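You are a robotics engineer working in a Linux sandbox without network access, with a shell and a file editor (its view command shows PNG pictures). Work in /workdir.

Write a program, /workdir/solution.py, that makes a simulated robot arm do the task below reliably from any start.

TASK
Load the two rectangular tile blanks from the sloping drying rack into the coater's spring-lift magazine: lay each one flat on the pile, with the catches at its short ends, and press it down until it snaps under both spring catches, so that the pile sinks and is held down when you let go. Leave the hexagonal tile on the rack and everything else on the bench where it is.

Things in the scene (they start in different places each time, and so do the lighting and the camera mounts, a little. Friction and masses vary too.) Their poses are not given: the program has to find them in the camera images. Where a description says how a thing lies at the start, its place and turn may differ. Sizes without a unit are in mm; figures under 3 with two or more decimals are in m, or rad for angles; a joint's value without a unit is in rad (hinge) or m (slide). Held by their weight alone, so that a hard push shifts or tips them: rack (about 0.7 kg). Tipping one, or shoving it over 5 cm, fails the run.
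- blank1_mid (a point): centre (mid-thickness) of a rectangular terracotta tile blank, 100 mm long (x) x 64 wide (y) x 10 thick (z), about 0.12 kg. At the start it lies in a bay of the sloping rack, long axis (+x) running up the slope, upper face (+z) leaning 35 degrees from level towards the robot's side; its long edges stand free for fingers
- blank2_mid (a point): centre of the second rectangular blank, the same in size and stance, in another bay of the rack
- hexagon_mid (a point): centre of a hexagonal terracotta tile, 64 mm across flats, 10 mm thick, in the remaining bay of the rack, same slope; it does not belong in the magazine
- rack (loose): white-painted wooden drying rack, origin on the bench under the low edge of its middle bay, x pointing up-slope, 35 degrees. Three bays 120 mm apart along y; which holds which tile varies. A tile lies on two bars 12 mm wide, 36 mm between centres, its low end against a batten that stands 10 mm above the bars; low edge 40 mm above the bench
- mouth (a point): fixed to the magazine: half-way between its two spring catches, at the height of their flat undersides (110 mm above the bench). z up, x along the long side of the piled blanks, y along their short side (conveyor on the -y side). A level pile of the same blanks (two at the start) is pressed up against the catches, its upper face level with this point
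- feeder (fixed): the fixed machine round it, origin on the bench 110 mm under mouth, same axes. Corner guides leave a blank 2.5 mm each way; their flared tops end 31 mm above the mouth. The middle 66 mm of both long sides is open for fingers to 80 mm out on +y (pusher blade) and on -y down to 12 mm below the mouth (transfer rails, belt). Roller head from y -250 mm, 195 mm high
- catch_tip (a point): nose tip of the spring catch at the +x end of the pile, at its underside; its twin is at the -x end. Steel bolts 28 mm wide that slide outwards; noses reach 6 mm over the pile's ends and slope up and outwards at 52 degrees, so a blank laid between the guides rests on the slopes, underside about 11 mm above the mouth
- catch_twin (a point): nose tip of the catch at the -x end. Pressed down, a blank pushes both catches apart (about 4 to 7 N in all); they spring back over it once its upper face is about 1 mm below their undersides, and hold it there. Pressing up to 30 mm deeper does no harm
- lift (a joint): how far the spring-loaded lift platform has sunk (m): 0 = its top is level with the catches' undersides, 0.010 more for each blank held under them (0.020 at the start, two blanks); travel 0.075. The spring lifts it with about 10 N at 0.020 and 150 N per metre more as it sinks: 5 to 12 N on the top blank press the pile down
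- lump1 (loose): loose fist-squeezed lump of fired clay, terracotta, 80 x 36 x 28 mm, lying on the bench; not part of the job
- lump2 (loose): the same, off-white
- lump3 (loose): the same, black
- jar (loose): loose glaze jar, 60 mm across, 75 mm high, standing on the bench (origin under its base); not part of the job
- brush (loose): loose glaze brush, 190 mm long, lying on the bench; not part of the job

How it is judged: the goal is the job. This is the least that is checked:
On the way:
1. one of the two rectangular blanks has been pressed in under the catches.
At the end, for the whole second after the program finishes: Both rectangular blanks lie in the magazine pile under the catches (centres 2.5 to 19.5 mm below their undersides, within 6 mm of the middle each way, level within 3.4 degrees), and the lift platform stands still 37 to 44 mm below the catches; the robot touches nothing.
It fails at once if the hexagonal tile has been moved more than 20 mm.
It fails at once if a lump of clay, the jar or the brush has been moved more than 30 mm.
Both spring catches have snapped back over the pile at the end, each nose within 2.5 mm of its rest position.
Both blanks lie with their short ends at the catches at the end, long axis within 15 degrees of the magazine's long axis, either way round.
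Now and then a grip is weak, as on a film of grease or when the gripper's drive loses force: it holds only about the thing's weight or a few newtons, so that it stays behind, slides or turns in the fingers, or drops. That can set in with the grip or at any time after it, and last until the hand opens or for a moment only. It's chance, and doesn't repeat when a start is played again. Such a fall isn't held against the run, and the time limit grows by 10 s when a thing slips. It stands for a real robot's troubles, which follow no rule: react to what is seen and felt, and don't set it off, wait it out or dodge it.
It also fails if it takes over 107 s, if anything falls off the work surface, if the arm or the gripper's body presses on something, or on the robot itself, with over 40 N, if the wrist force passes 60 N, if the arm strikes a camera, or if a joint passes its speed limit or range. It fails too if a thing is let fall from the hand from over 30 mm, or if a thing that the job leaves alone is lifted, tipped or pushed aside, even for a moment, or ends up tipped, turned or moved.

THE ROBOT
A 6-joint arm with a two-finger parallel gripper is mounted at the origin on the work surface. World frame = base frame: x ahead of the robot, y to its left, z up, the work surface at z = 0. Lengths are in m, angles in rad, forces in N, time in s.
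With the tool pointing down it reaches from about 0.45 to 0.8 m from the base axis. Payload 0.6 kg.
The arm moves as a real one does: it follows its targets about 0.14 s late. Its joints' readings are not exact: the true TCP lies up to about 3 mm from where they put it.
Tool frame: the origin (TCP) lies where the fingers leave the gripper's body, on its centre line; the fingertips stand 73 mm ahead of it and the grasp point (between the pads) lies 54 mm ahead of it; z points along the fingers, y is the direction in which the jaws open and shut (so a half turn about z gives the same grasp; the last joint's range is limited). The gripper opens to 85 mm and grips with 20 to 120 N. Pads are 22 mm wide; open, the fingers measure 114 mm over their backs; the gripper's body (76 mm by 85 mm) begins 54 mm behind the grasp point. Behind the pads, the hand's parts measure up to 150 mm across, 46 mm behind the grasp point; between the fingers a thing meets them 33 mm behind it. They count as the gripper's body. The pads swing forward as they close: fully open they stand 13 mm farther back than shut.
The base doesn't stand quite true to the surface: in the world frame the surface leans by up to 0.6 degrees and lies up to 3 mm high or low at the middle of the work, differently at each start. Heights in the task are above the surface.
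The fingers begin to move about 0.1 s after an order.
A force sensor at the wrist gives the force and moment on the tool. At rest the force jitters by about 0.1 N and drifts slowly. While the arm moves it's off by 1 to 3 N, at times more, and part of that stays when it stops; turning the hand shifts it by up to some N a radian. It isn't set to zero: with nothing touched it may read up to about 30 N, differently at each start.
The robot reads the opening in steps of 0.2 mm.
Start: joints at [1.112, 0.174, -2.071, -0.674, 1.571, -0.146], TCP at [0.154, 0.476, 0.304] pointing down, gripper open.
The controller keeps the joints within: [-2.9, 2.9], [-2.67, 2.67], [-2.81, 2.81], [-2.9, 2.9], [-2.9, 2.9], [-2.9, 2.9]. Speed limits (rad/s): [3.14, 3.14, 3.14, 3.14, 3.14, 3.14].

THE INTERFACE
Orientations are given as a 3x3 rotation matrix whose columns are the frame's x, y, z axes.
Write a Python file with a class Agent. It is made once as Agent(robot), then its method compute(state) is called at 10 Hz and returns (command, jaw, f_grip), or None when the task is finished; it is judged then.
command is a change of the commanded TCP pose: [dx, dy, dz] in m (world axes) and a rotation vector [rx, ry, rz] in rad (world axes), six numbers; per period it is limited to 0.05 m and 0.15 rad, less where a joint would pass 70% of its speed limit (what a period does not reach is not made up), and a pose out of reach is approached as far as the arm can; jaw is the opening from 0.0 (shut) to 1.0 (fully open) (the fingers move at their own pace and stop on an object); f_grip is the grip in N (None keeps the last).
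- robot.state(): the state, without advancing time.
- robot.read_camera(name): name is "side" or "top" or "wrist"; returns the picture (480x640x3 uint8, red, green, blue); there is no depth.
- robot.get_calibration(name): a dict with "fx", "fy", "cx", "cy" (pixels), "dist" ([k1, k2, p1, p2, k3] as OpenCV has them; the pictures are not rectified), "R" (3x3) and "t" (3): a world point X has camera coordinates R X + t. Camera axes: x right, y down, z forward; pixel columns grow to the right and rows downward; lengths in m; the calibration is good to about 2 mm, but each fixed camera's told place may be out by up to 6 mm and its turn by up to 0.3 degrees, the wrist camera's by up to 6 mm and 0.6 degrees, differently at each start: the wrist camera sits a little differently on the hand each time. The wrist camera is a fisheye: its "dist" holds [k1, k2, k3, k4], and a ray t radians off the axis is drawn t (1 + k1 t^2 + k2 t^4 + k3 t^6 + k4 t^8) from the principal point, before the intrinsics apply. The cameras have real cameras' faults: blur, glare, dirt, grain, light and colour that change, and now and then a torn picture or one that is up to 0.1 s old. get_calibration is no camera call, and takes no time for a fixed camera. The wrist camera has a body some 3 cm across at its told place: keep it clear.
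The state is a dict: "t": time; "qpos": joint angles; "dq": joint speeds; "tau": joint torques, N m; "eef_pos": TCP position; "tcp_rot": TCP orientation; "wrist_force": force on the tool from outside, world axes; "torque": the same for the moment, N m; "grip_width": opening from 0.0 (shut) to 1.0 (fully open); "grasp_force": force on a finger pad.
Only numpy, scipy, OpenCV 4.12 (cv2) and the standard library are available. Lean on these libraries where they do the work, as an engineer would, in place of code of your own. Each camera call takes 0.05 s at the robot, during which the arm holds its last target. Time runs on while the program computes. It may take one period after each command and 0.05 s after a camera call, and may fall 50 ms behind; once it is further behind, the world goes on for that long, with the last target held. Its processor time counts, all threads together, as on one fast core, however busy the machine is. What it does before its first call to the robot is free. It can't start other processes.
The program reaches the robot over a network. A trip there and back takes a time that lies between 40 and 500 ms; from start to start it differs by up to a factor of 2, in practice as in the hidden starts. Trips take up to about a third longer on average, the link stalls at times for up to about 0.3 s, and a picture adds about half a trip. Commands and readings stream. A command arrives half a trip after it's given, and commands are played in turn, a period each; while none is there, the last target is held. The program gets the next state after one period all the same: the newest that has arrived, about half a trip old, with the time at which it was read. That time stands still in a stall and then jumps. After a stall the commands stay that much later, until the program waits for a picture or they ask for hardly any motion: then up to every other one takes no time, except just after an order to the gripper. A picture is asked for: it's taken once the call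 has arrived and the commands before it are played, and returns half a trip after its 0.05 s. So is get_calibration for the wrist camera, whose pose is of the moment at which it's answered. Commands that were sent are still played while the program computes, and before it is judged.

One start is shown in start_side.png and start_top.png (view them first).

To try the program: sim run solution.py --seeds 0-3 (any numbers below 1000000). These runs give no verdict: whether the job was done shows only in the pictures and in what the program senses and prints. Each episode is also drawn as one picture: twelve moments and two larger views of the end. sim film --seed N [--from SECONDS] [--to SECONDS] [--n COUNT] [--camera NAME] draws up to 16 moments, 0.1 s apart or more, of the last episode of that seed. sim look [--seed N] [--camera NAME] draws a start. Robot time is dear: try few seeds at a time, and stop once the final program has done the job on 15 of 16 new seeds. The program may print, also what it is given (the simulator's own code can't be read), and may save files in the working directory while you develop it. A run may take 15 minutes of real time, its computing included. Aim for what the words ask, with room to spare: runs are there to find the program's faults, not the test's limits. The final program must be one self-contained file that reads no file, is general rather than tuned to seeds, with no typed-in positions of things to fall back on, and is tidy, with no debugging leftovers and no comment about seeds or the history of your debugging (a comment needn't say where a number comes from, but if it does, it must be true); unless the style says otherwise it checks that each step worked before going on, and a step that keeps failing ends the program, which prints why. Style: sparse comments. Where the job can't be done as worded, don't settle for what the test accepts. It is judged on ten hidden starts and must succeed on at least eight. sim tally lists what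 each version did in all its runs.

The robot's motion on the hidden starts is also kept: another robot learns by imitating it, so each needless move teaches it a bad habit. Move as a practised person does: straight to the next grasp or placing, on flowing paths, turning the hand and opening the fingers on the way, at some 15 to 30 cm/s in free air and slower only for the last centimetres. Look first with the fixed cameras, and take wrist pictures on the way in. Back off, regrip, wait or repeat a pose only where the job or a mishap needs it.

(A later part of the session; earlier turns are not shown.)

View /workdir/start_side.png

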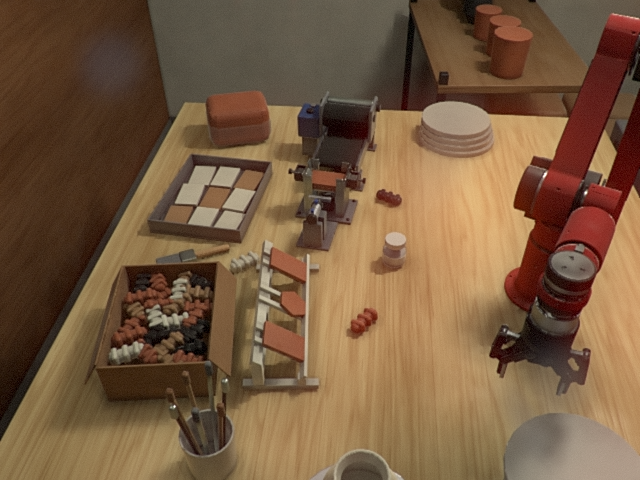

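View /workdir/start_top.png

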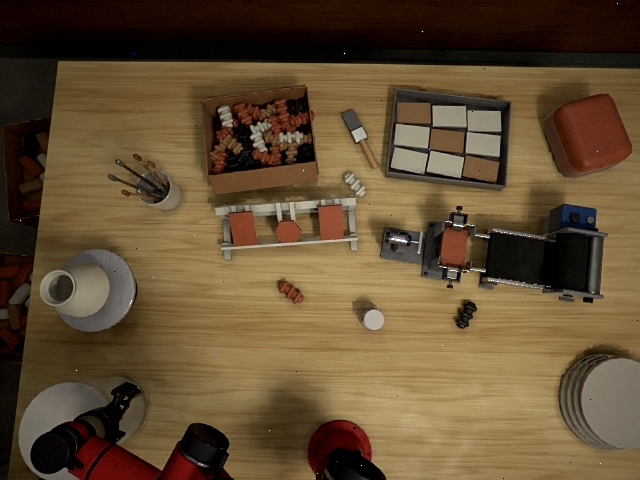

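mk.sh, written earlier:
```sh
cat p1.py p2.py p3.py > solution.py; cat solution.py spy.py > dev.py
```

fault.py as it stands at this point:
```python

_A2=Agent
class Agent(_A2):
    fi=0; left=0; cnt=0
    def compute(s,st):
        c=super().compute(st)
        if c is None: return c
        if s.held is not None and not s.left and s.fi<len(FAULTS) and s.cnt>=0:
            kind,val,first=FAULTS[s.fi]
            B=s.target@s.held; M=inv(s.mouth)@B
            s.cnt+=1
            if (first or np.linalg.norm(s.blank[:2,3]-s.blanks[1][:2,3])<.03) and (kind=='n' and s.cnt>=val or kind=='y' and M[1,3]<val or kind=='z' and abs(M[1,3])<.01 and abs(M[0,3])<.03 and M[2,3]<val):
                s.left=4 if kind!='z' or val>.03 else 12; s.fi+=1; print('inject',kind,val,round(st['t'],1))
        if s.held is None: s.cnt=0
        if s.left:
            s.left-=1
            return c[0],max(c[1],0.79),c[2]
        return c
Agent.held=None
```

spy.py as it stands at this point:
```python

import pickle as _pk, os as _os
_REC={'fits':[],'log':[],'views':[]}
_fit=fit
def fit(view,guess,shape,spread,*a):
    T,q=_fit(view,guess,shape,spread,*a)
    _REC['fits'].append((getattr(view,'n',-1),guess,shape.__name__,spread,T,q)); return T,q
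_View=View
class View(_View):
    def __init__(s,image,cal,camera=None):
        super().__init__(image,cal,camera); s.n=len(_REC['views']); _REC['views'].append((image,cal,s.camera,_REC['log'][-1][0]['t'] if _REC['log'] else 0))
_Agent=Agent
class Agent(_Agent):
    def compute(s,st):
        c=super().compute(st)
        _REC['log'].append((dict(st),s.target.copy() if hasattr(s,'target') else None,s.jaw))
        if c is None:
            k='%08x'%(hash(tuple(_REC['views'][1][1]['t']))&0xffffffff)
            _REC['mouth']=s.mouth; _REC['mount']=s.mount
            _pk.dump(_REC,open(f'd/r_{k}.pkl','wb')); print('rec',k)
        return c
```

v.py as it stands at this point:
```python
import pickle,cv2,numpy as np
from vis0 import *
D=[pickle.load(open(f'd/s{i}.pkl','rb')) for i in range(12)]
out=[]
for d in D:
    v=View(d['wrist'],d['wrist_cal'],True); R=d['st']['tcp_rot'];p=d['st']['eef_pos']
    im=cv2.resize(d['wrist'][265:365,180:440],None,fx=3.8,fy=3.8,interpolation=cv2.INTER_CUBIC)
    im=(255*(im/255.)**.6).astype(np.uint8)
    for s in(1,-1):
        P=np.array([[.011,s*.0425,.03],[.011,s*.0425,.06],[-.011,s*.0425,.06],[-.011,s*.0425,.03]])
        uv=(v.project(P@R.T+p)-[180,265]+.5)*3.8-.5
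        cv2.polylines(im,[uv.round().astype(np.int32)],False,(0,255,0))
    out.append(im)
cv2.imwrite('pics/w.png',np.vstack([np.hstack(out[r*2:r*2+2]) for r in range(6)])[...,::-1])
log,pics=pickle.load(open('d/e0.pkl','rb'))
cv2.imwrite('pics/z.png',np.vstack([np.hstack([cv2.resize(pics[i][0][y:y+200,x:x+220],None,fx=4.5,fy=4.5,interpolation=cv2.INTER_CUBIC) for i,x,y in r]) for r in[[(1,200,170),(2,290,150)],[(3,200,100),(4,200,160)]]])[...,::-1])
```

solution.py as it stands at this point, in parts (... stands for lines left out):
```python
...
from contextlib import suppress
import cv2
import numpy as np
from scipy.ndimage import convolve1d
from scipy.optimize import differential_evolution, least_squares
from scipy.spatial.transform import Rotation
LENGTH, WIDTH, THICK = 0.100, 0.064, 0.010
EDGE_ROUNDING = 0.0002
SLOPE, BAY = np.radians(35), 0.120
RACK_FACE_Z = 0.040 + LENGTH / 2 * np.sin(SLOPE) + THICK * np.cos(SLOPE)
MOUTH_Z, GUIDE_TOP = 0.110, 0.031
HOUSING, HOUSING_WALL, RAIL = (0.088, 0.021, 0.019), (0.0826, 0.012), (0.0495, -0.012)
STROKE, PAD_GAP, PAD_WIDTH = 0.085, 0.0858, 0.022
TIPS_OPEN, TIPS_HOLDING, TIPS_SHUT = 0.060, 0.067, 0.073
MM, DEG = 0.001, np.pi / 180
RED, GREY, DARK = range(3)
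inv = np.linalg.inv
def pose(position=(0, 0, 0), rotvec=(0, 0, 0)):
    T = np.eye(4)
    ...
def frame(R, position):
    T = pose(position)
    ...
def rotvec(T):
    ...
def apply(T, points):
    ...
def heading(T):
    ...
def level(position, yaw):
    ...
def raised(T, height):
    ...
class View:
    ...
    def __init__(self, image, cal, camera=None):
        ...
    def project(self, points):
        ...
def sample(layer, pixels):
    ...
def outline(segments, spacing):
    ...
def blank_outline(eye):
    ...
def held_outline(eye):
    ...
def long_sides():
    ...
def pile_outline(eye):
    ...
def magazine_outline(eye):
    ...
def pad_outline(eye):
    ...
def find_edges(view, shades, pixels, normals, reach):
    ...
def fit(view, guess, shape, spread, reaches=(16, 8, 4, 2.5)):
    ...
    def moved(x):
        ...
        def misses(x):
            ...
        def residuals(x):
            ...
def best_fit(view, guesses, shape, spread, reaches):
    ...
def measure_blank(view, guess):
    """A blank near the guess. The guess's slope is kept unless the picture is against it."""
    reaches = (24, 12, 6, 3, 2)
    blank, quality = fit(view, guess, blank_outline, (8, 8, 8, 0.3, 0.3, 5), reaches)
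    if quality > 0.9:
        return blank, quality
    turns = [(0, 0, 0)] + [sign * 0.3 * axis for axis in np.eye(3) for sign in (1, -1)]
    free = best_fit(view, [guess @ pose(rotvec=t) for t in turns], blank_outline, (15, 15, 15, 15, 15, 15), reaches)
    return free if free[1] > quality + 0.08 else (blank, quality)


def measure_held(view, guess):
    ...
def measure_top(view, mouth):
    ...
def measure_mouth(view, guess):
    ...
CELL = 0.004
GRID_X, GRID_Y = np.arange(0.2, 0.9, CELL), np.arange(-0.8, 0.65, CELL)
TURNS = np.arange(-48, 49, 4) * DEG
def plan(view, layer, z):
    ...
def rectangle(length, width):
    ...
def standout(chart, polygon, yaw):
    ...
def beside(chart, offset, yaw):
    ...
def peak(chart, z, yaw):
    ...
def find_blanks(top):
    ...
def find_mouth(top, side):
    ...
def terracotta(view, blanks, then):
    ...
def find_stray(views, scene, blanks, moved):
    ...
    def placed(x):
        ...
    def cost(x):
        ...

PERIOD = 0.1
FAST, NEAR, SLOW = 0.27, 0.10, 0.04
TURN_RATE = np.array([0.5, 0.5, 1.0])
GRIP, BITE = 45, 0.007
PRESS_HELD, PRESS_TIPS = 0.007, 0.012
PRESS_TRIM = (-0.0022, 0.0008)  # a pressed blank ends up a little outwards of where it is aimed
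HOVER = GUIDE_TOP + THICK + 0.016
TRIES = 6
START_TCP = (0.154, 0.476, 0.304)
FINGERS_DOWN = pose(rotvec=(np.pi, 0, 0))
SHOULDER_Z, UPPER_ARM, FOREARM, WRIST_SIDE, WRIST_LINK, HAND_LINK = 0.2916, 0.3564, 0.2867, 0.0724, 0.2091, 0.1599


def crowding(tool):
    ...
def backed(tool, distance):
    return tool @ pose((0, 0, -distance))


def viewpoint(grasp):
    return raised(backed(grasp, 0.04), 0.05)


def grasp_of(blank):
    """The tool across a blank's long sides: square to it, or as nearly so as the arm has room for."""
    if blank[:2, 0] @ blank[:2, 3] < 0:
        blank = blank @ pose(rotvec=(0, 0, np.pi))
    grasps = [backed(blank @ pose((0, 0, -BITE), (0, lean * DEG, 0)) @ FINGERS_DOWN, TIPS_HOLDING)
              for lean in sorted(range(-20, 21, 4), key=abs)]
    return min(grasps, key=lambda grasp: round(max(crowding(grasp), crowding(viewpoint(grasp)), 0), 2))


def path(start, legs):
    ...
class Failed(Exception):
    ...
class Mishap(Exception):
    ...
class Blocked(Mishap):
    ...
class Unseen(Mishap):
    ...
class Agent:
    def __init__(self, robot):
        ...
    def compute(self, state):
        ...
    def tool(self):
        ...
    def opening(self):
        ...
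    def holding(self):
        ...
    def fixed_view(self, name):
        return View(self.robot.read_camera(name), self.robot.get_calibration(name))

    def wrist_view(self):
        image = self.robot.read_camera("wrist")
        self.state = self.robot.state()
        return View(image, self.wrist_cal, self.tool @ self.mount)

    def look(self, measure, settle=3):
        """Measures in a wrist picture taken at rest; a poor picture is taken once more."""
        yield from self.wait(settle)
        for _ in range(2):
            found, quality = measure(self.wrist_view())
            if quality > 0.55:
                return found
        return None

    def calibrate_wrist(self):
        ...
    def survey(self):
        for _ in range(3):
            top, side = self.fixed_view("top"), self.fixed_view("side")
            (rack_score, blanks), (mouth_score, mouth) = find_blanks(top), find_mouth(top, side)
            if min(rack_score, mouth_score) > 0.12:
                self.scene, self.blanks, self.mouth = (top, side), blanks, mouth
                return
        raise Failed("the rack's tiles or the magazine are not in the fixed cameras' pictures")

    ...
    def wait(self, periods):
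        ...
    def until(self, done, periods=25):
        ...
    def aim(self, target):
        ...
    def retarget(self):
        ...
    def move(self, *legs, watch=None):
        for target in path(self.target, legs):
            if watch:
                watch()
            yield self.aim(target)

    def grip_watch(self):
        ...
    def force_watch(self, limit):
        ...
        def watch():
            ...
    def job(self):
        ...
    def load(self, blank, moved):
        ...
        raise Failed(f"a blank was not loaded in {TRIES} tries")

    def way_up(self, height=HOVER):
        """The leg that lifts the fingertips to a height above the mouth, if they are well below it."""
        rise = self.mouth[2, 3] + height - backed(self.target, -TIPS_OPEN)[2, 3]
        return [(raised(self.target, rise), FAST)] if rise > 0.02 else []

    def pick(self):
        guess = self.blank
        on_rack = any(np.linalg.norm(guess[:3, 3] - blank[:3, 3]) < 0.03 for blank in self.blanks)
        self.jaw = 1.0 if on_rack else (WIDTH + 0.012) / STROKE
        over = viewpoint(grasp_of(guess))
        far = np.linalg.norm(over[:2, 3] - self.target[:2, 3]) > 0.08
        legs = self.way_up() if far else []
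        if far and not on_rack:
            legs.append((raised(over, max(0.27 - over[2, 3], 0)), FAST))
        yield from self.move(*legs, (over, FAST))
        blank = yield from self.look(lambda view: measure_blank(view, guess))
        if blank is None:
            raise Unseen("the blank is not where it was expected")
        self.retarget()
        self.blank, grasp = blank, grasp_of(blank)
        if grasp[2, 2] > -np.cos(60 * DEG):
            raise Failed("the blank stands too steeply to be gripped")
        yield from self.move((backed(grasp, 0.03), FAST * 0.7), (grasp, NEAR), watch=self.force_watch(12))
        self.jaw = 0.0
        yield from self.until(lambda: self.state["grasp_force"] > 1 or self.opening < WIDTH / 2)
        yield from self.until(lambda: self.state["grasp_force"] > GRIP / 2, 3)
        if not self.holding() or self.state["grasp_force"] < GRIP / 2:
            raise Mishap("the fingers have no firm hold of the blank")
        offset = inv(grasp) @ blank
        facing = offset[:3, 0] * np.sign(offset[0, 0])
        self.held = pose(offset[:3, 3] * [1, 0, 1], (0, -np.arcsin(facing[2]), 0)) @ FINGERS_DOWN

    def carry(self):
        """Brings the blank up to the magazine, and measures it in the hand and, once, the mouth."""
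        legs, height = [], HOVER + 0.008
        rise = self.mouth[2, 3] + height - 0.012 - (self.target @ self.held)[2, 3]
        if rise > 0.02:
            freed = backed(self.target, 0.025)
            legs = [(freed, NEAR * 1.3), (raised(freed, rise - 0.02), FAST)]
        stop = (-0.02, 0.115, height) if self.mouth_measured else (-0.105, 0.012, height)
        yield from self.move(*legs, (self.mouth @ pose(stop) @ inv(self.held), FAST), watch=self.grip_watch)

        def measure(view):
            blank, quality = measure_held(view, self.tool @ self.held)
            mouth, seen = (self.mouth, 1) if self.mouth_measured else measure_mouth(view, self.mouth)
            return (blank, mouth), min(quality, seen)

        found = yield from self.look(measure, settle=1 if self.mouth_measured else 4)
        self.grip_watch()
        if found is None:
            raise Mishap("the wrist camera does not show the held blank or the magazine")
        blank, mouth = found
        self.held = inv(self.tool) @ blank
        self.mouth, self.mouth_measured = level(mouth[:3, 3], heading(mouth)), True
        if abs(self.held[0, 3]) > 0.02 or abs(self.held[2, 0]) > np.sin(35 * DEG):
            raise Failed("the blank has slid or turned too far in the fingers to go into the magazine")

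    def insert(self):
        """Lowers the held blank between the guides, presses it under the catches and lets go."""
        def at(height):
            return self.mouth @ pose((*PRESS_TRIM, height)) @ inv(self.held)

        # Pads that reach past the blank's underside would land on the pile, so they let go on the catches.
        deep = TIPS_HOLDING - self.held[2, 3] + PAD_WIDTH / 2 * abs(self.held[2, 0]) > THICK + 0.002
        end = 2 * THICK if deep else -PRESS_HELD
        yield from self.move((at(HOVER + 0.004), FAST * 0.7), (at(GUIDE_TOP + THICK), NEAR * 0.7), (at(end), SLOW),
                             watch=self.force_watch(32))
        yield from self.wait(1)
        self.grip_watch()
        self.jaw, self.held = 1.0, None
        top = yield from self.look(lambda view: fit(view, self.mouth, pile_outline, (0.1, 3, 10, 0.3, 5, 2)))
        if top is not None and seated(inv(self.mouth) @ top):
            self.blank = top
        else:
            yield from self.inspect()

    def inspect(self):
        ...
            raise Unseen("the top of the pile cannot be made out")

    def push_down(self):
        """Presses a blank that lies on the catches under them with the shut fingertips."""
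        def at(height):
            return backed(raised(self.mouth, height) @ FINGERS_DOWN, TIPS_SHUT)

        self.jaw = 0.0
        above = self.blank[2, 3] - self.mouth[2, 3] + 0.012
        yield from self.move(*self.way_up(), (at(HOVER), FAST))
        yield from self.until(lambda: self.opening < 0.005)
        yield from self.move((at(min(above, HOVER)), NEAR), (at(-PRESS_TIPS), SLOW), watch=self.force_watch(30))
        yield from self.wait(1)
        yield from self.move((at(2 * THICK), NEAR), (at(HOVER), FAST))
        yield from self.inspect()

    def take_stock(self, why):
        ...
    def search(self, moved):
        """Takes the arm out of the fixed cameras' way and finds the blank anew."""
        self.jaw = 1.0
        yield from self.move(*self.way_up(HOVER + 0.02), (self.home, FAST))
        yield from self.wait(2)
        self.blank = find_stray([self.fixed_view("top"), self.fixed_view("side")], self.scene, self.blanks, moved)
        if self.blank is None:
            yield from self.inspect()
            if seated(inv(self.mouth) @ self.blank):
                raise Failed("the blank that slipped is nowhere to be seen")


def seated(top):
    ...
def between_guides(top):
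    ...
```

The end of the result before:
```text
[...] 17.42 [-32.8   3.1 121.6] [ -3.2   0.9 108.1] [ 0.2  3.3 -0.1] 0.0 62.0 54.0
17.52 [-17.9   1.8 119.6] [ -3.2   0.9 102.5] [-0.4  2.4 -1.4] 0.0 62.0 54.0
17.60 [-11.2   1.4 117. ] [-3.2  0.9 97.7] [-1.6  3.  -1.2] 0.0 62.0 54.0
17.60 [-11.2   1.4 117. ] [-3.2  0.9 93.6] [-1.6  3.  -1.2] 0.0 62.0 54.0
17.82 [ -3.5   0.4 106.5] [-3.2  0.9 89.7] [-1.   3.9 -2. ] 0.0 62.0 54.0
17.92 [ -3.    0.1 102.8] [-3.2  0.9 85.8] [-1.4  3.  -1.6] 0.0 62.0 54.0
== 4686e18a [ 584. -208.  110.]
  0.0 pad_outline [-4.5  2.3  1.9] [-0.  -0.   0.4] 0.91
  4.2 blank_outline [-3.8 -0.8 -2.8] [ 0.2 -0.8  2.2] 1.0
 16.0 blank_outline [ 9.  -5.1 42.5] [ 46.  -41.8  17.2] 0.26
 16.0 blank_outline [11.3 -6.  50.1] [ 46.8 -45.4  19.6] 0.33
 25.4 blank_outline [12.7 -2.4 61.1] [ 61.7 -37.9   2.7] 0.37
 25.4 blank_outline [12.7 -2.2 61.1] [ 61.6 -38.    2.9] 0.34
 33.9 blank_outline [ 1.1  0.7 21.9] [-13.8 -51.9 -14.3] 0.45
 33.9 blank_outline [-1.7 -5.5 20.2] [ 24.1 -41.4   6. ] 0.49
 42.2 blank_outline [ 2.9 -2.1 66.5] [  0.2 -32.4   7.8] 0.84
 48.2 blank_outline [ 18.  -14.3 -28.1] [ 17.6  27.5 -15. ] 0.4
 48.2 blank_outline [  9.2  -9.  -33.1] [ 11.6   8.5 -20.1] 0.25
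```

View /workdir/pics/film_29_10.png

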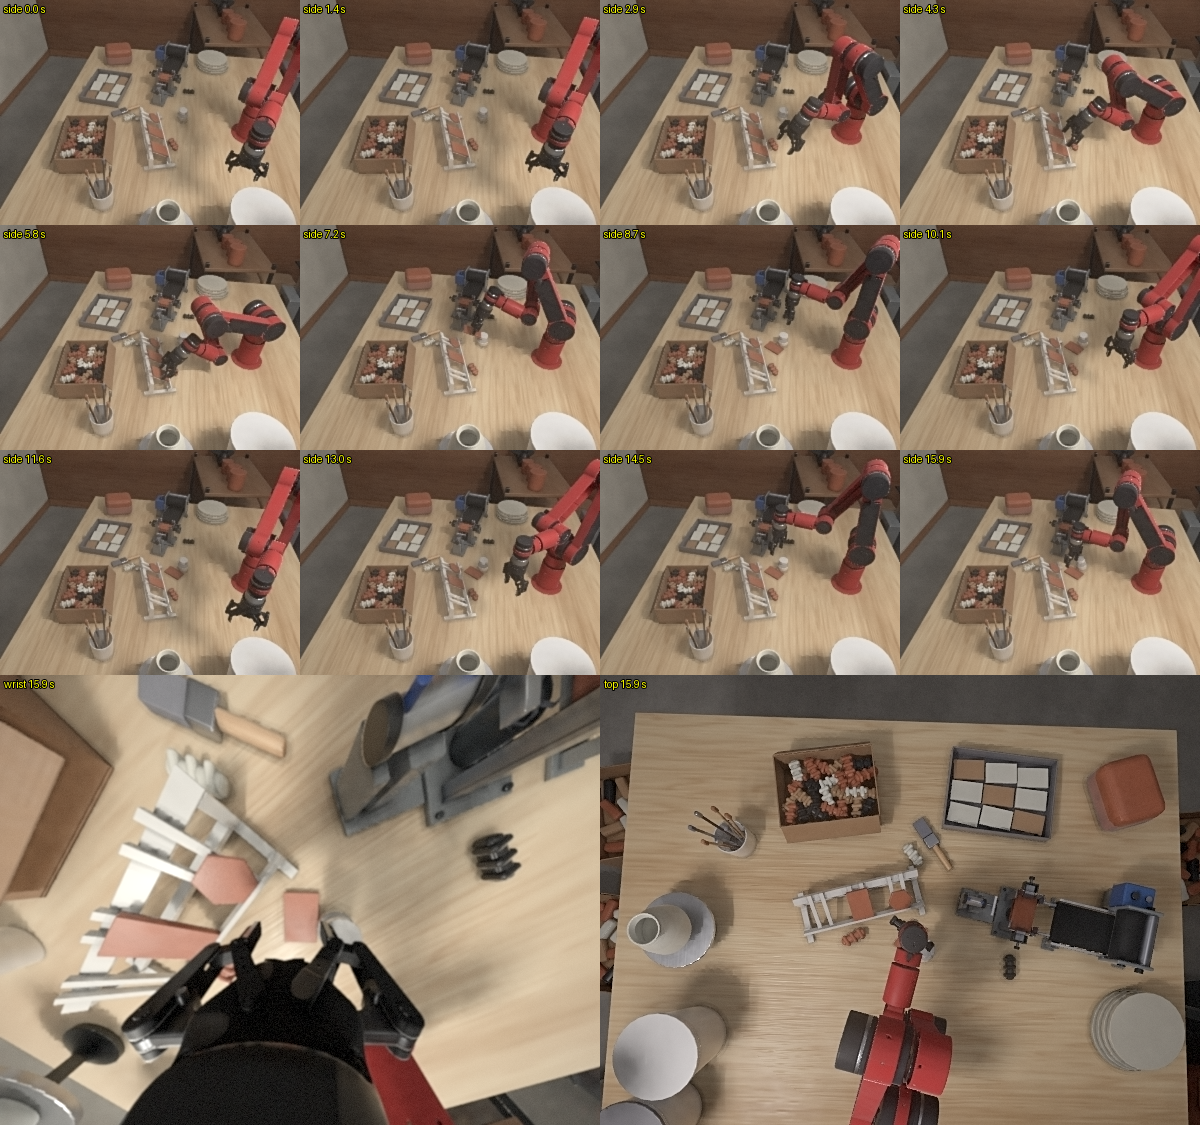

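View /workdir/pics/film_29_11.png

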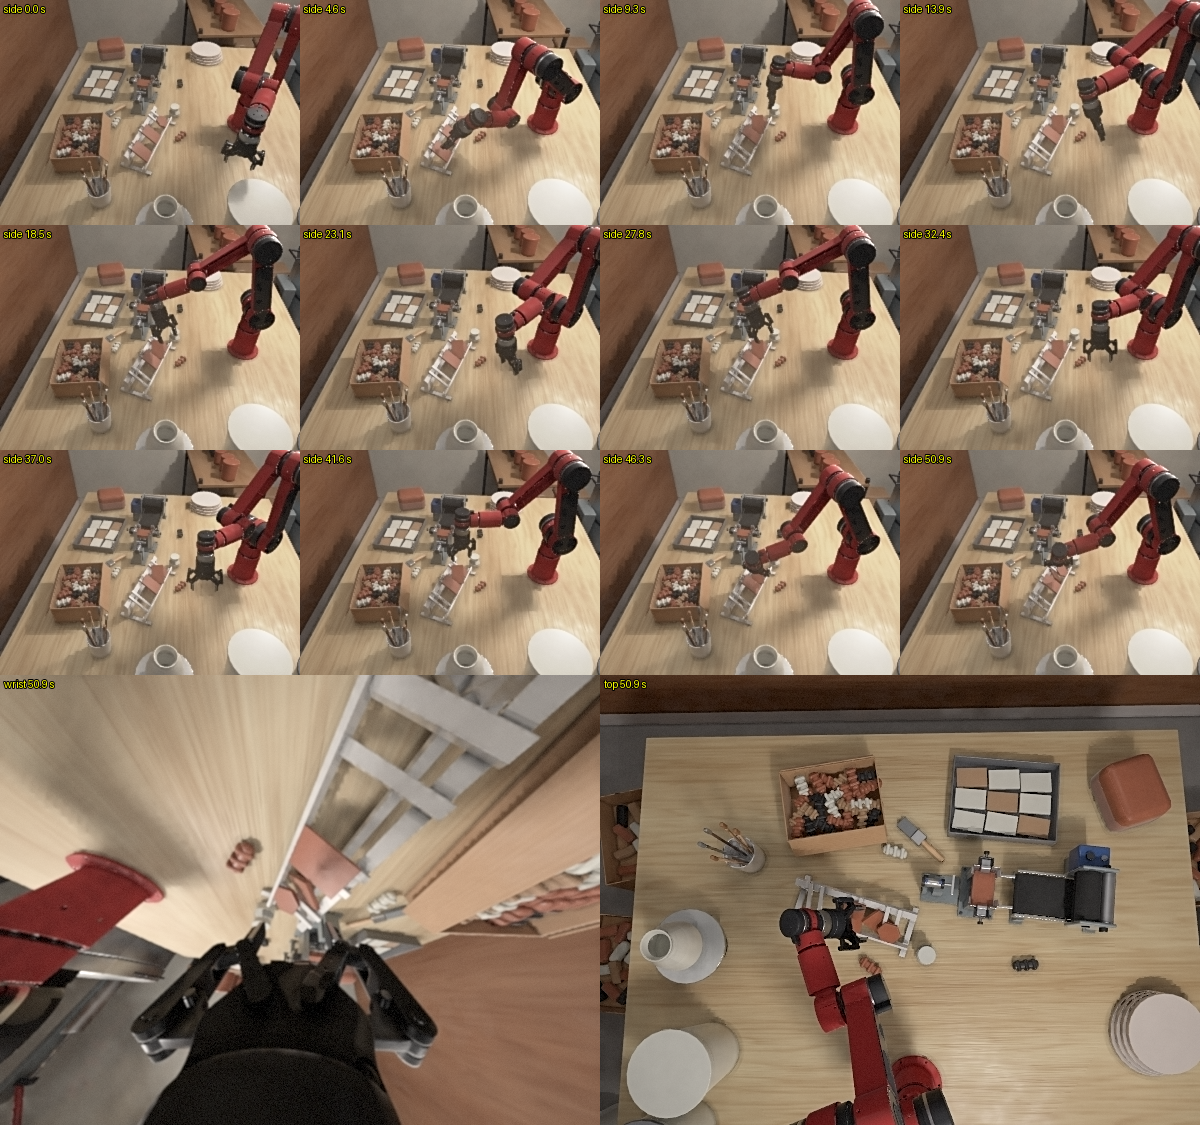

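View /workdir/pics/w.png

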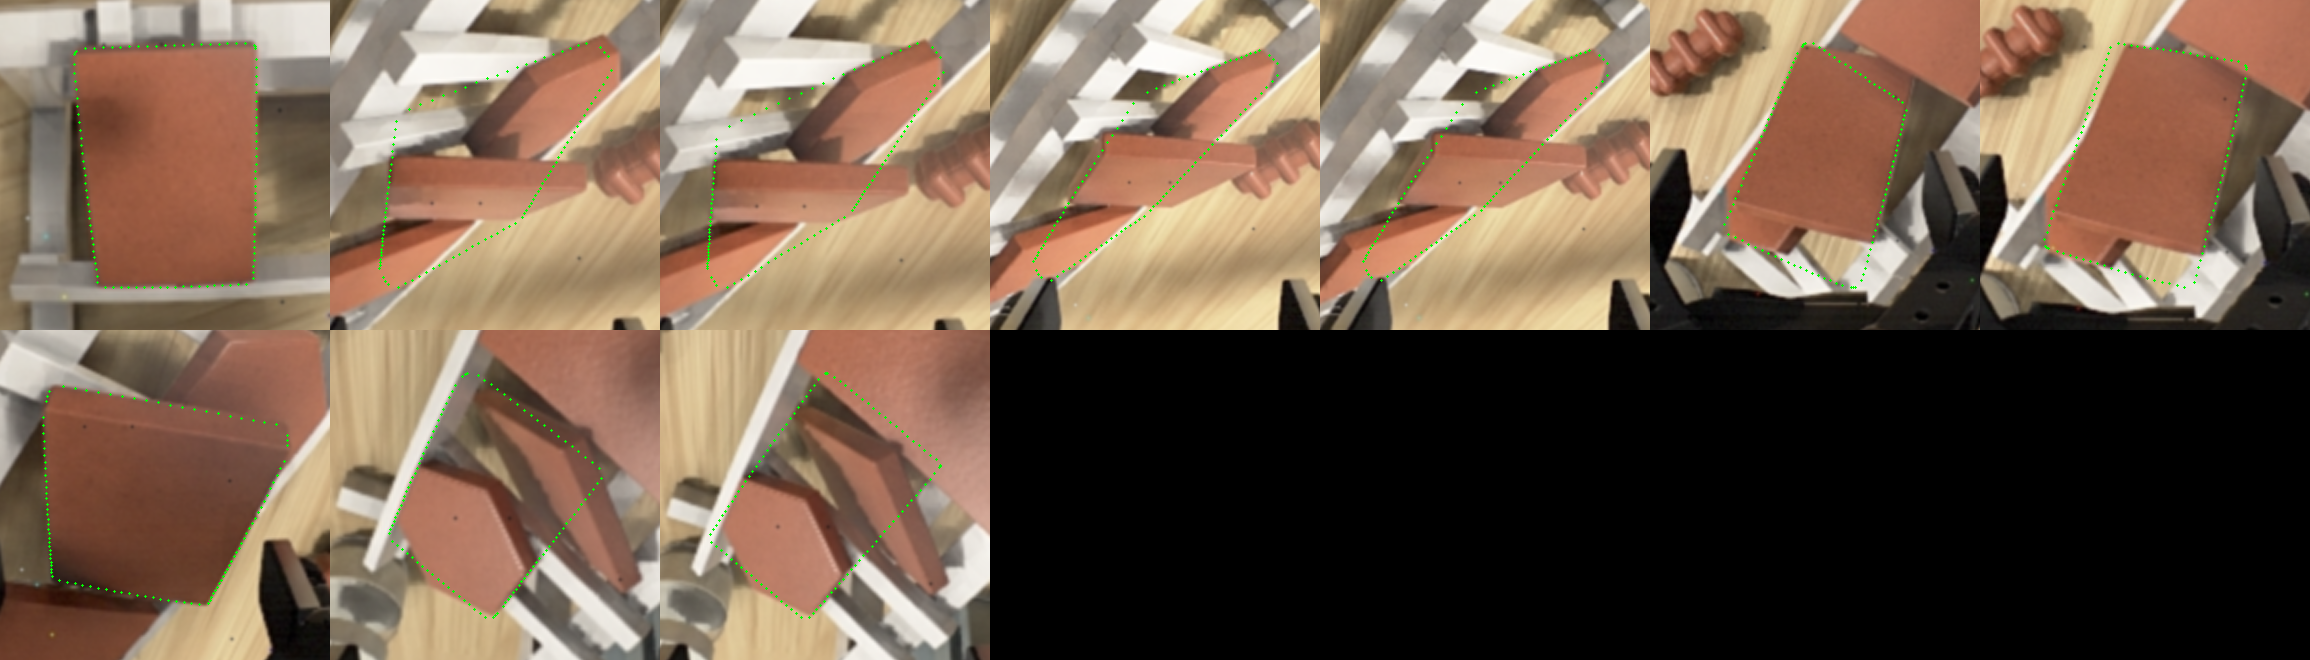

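```bash
cd /workdir; python3 - <<'E'
s=open('p2.py').read()
s+='''def occupancy(views, near):
    """A test of which points hold something: those with no bare bench behind them in any view."""
    around = np.stack(np.meshgrid(*[np.linspace(-0.2, 0.2, 21)] * 2, 0), -1)[:, :, 0] + near * [1, 1, 0]
    foreign = []
    for view in views:
        r, g, b = cv2.split(cv2.blur(view.rgb, (3, 3)) + 10)
        tint = cv2.merge([(r - g) / (r + g), (g - b) / (g + b)])
        bench = np.median(sample(tint, view.project(around)), axis=(0, 1))
        foreign.append(np.linalg.norm(tint - bench, axis=2))

    def occupied(points):
        return np.all([sample(f, v.project(points[None]))[0] > 0.06 for f, v in zip(foreign, views)], axis=0)
    return occupied


'''
open('p2.py','w').write(s)
s=open('p1.py').read()
s=s.replace("turns = [(0, 0, 0)] + [sign * 0.3 * axis for axis in np.eye(3) for sign in (1, -1)]","turns = [(0, 0, 0)] + [angle * axis for axis in np.eye(3) for angle in (0.3, -0.3, 0.7, -0.7)]")
open('p1.py','w').write(s)
s=open('p3.py').read()
a=s.index("def grasp_of"); b=s.index("def path")
s=s[:a]+'''def grasps_of(blank, shifts=(0,)):
    """Tool poses across a blank's long sides, the squarest of those the arm has room for first."""
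    if blank[:2, 0] @ blank[:2, 3] < 0:
        blank = blank @ pose(rotvec=(0, 0, np.pi))
    grasps = [backed(blank @ pose((shift, 0, -BITE), (0, lean * DEG, 0)) @ FINGERS_DOWN, TIPS_HOLDING)
              for lean in sorted(range(-20, 21, 4), key=abs) for shift in shifts]
    return sorted(grasps, key=lambda grasp: round(max(crowding(grasp), crowding(viewpoint(grasp)), 0), 2))


def free_grasp(blank, views):
    """A grasp for a fallen blank that keeps the fingers off its neighbours."""
    if blank[2, 2] < np.cos(50 * DEG):
        raise Failed("the fallen blank stands too steeply to be gripped")
    occupied = occupancy(views, blank[:3, 3])
    fingers = [(x, s * y, z) for x in (-0.011, 0, 0.011) for s in (1, -1) for y in (0.043, 0.052) for z in (0.03, 0.045)]
    links = [(x, s * y, z) for x in (-0.017, 0, 0.017) for s in (1, -1) for y in (0.045, 0.07) for z in (0, 0.015)]
    grasps = [g for g in grasps_of(blank, (0, 0.008, -0.008, 0.016, -0.016)) if crowding(g) < 0.12]
    clashes = [occupied(apply(grasp, np.array(fingers + links))).sum() for grasp in grasps]
    if min(clashes, default=np.inf) > 2:
        raise Failed("there is no room for the hand at the fallen blank")
    return grasps[np.argmin(clashes)]


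'''+s[b:]
a=s.index("    def pick(self)"); b=s.index("        self.jaw = 0.0\n        yield from self.until(lambda: self.state[\"grasp_force\"] > 1")
s=s[:a]+'''    def in_bay(self, blank):
        offsets = [inv(bay) @ blank for bay in self.blanks]
        return any(np.linalg.norm(o[:3, 3]) < 0.03 and min(abs(o[0, 0]), o[2, 2]) > np.cos(25 * DEG) for o in offsets)

    def pick(self):
        guess = self.blank
        if self.in_bay(guess):
            self.jaw, over = 1.0, viewpoint(grasps_of(guess)[0])
        else:
            lookout = level((*guess[:2, 3], max(guess[2, 3], 0.08)), heading(guess))
            self.jaw, over = (WIDTH + 0.012) / STROKE, viewpoint(grasps_of(lookout)[0])
        far = np.linalg.norm(over[:2, 3] - self.target[:2, 3]) > 0.1
        yield from self.move(*(self.way_up() if far else []), (over, FAST))
        blank = yield from self.look(lambda view: measure_blank(view, guess), least=0.7)
        if blank is None:
            raise Unseen("the blank is not where it was expected")
        self.retarget()
        self.blank = blank
        if self.in_bay(blank):
            grasp = grasps_of(blank)[0]
            legs = [(backed(grasp, 0.03), FAST * 0.7), (grasp, NEAR)]
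        else:
            grasp = free_grasp(blank, [*self.overview, self.view])
            legs = [(backed(grasp, 0.09), FAST * 0.7), (backed(grasp, 0.02), NEAR), (grasp, SLOW)]
        yield from self.move(*legs, watch=self.force_watch(12))
'''+s[b:]
s=s.replace("def look(self, measure, settle=3):","def look(self, measure, settle=3, least=0.55):").replace('''            found, quality = measure(self.wrist_view())
            if quality > 0.55:''','''            self.view = self.wrist_view()
            found, quality = measure(self.view)
            if quality > least:''')
s=s.replace("self.scene, self.blanks, self.mouth = (top, side), blanks, mouth","self.scene = self.overview = (top, side)\n                self.blanks, self.mouth = blanks, mouth")
s=s.replace('''        self.blank = find_stray([self.fixed_view("top"), self.fixed_view("side")], self.scene''','''        self.overview = (self.fixed_view("top"), self.fixed_view("side"))
        self.blank = find_stray(self.overview, self.scene''')
s=s.replace('''        for target in path(self.target, legs):''','''        for target in path(self.target, legs) if legs else []:''')
s=s.replace("np.sin(35 * DEG):\n            raise Failed(\"the blank has slid","np.sin(45 * DEG):\n            raise Failed(\"the blank has slid")
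a=s.index("        def at(height):\n            return self.mouth @ pose((*PRESS"); b=s.index("        yield from self.wait(1)\n        self.grip_watch()")
s=s[:a]+'''        turn = np.arcsin(self.held[2, 0])
        slant = turn - np.clip(turn, -MAX_LEAN, MAX_LEAN)
        dip = LENGTH / 2 * abs(np.sin(slant))

        def at(height):
            return self.mouth @ pose((*PRESS_TRIM, height + dip), (0, slant, 0)) @ inv(self.held)

        # If the fingers would meet the pile or the guides, the blank is only laid on the catches.
        reach = TIPS_HOLDING - self.held[2, 3] + PAD_WIDTH / 2 * abs(np.sin(turn))
        awkward = reach > THICK + 0.002 or abs(self.held[0, 3]) + 0.045 * abs(np.tan(turn)) > 0.016
        yield from self.move((at(HOVER + 0.004), FAST * 0.7), (at(GUIDE_TOP + THICK), NEAR * 0.7),
                             (at(2 * THICK if awkward else -PRESS_HELD), SLOW), watch=self.force_watch(32))
'''+s[b:]
s=s.replace("HOVER = GUIDE_TOP","MAX_LEAN = 20 * DEG\nHOVER = GUIDE_TOP")
s=s.replace("if top is not None and seated(inv(self.mouth) @ top):","if top is not None and between_guides(inv(self.mouth) @ top):")
s=s.replace('''        self.jaw = 0.0
        above = self.blank[2, 3] - self.mouth[2, 3] + 0.012
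        yield from self.move(*self.way_up(), (at(HOVER), FAST))
''','''        above = self.blank[2, 3] - self.mouth[2, 3] + 0.012
        yield from self.move(*self.way_up(), (at(HOVER), FAST))
        self.jaw = 0.0
''')
open('p3.py','w').write(s)
s=open('spy.py').read()
s=s.replace("        if c is None:\n","        if c is None or len(_REC['views'])!=getattr(s,'nv',0) and 'FAULTS' in globals():\n            s.nv=len(_REC['views'])\n").replace("; print('rec',k)","\n            if c is None or s.nv==3: print('rec',k)")
open('spy.py','w').write(s)
E
sh mk.sh; cat > t8.py <<'E'
exec(open('solution.py').read())
# slant sign check: hand lean at the magazine for a blank turned in the fingers
for p in (-35,-10,10,35):
    held=pose((0,0,.06),(0,p*DEG,0))@FINGERS_DOWN
    turn=np.arcsin(held[2,0]); slant=turn-np.clip(turn,-MAX_LEAN,MAX_LEAN)
    T=pose((0,0,0),(0,slant,0))@inv(held); print(p,round(np.degrees(np.arccos(-T[2,2])),1))
import pickle
for i in range(12):
    d=pickle.load(open(f'd/s{i}.pkl','rb')); _,b=find_blanks(View(d['top'],d['top_cal']))
    print([round(np.degrees(np.arccos(min(1,-grasps_of(x)[0][:3,2]@x[:3,2])))) for x in b],end=' ')
E
python3 t8.py
cat >> mk.sh <<'E'
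mkf(){ (cat dev.py; echo "FAULTS=$2"; cat fault.py) > $1; }
mkf fa.py "[('n',1,True),('z',0.02,False)]"; mkf fb.py "[('y',0.33,True),('z',0.055,False)]"; mkf fc.py "[('y',0.2,True),('n',5,False)]";  mkf fd.py "[('y',0.04,True),('n',4,False)]"
E
sh mk.sh; sim run fb.py --seeds 10; sim run fc.py --seeds 12-13;  sim run fd.py --seeds 14
```

```text
-35 20.0
-10 10.0
10 10.0
35 20.0
[0, 0] [0, 0] [0, 0] [0, 0] [0, 0] [0, 0] [0, 0] [0, 0] [0, 0] [0, 0] [0, 0] [0, 0] seed 10: ran (41.14 s, 1.18 s of it while the program computed)
  peaks (forces smoothed over 0.04 s; joint_speed as a share of its limit): {'wrist_N': 12.97, 'joint_speed': 0.44}
  printed:
    rec 6b7da17b
    inject y 0.33 6.9
    Mishap: the blank slipped out of the fingers
    inject z 0.055 31.7
    Mishap: the blank slipped out of the fingers
    Both blanks are under the catches.
    rec 6b7da17b
seed 10 drawn, picture: /workdir/pics/film_30_10.png
1 run
seed 12: ran (32.12 s, 0.86 s of it while the program computed)
  peaks (forces smoothed over 0.04 s; joint_speed as a share of its limit): {'wrist_N': 28.58, 'joint_speed': 0.39}
  printed:
    rec 4ee80c7e
    inject y 0.2 7.7
    Mishap: the blank slipped out of the fingers
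    Mishap: the hand met something
    Mishap: the hand met something
    Stopped: the blank has slid or turned too far in the fingers to go into the magazine
    rec 4ee80c7e
seed 13: ran (17.52 s, 0.88 s of it while the program computed)
  peaks (forces smoothed over 0.04 s; joint_speed as a share of its limit): {'wrist_N': 5.21, 'joint_speed': 0.3}
  printed:
    rec bf483d7c
    inject y 0.2 7.7
    Mishap: the blank slipped out of the fingers
    Stopped: the fallen blank stands too steeply to be gripped
    rec bf483d7c
seed 12 drawn, picture: /workdir/pics/film_32_12.png
seed 13 drawn, picture: /workdir/pics/film_32_13.png
2 run
seed 14: stopped at 17.67 s: the force at the wrist passed 60 N (17.67 s, 1.1 s of it while the program computed)
  peaks (forces smoothed over 0.04 s; joint_speed as a share of its limit): {'wrist_N': 65.73, 'joint_speed': 0.35}
  printed:
    rec 42564ad4
    inject y 0.04 7.5
    Mishap: the blank slipped out of the fingers
seed 14 drawn, picture: /workdir/pics/film_33_14.png
1 run
```

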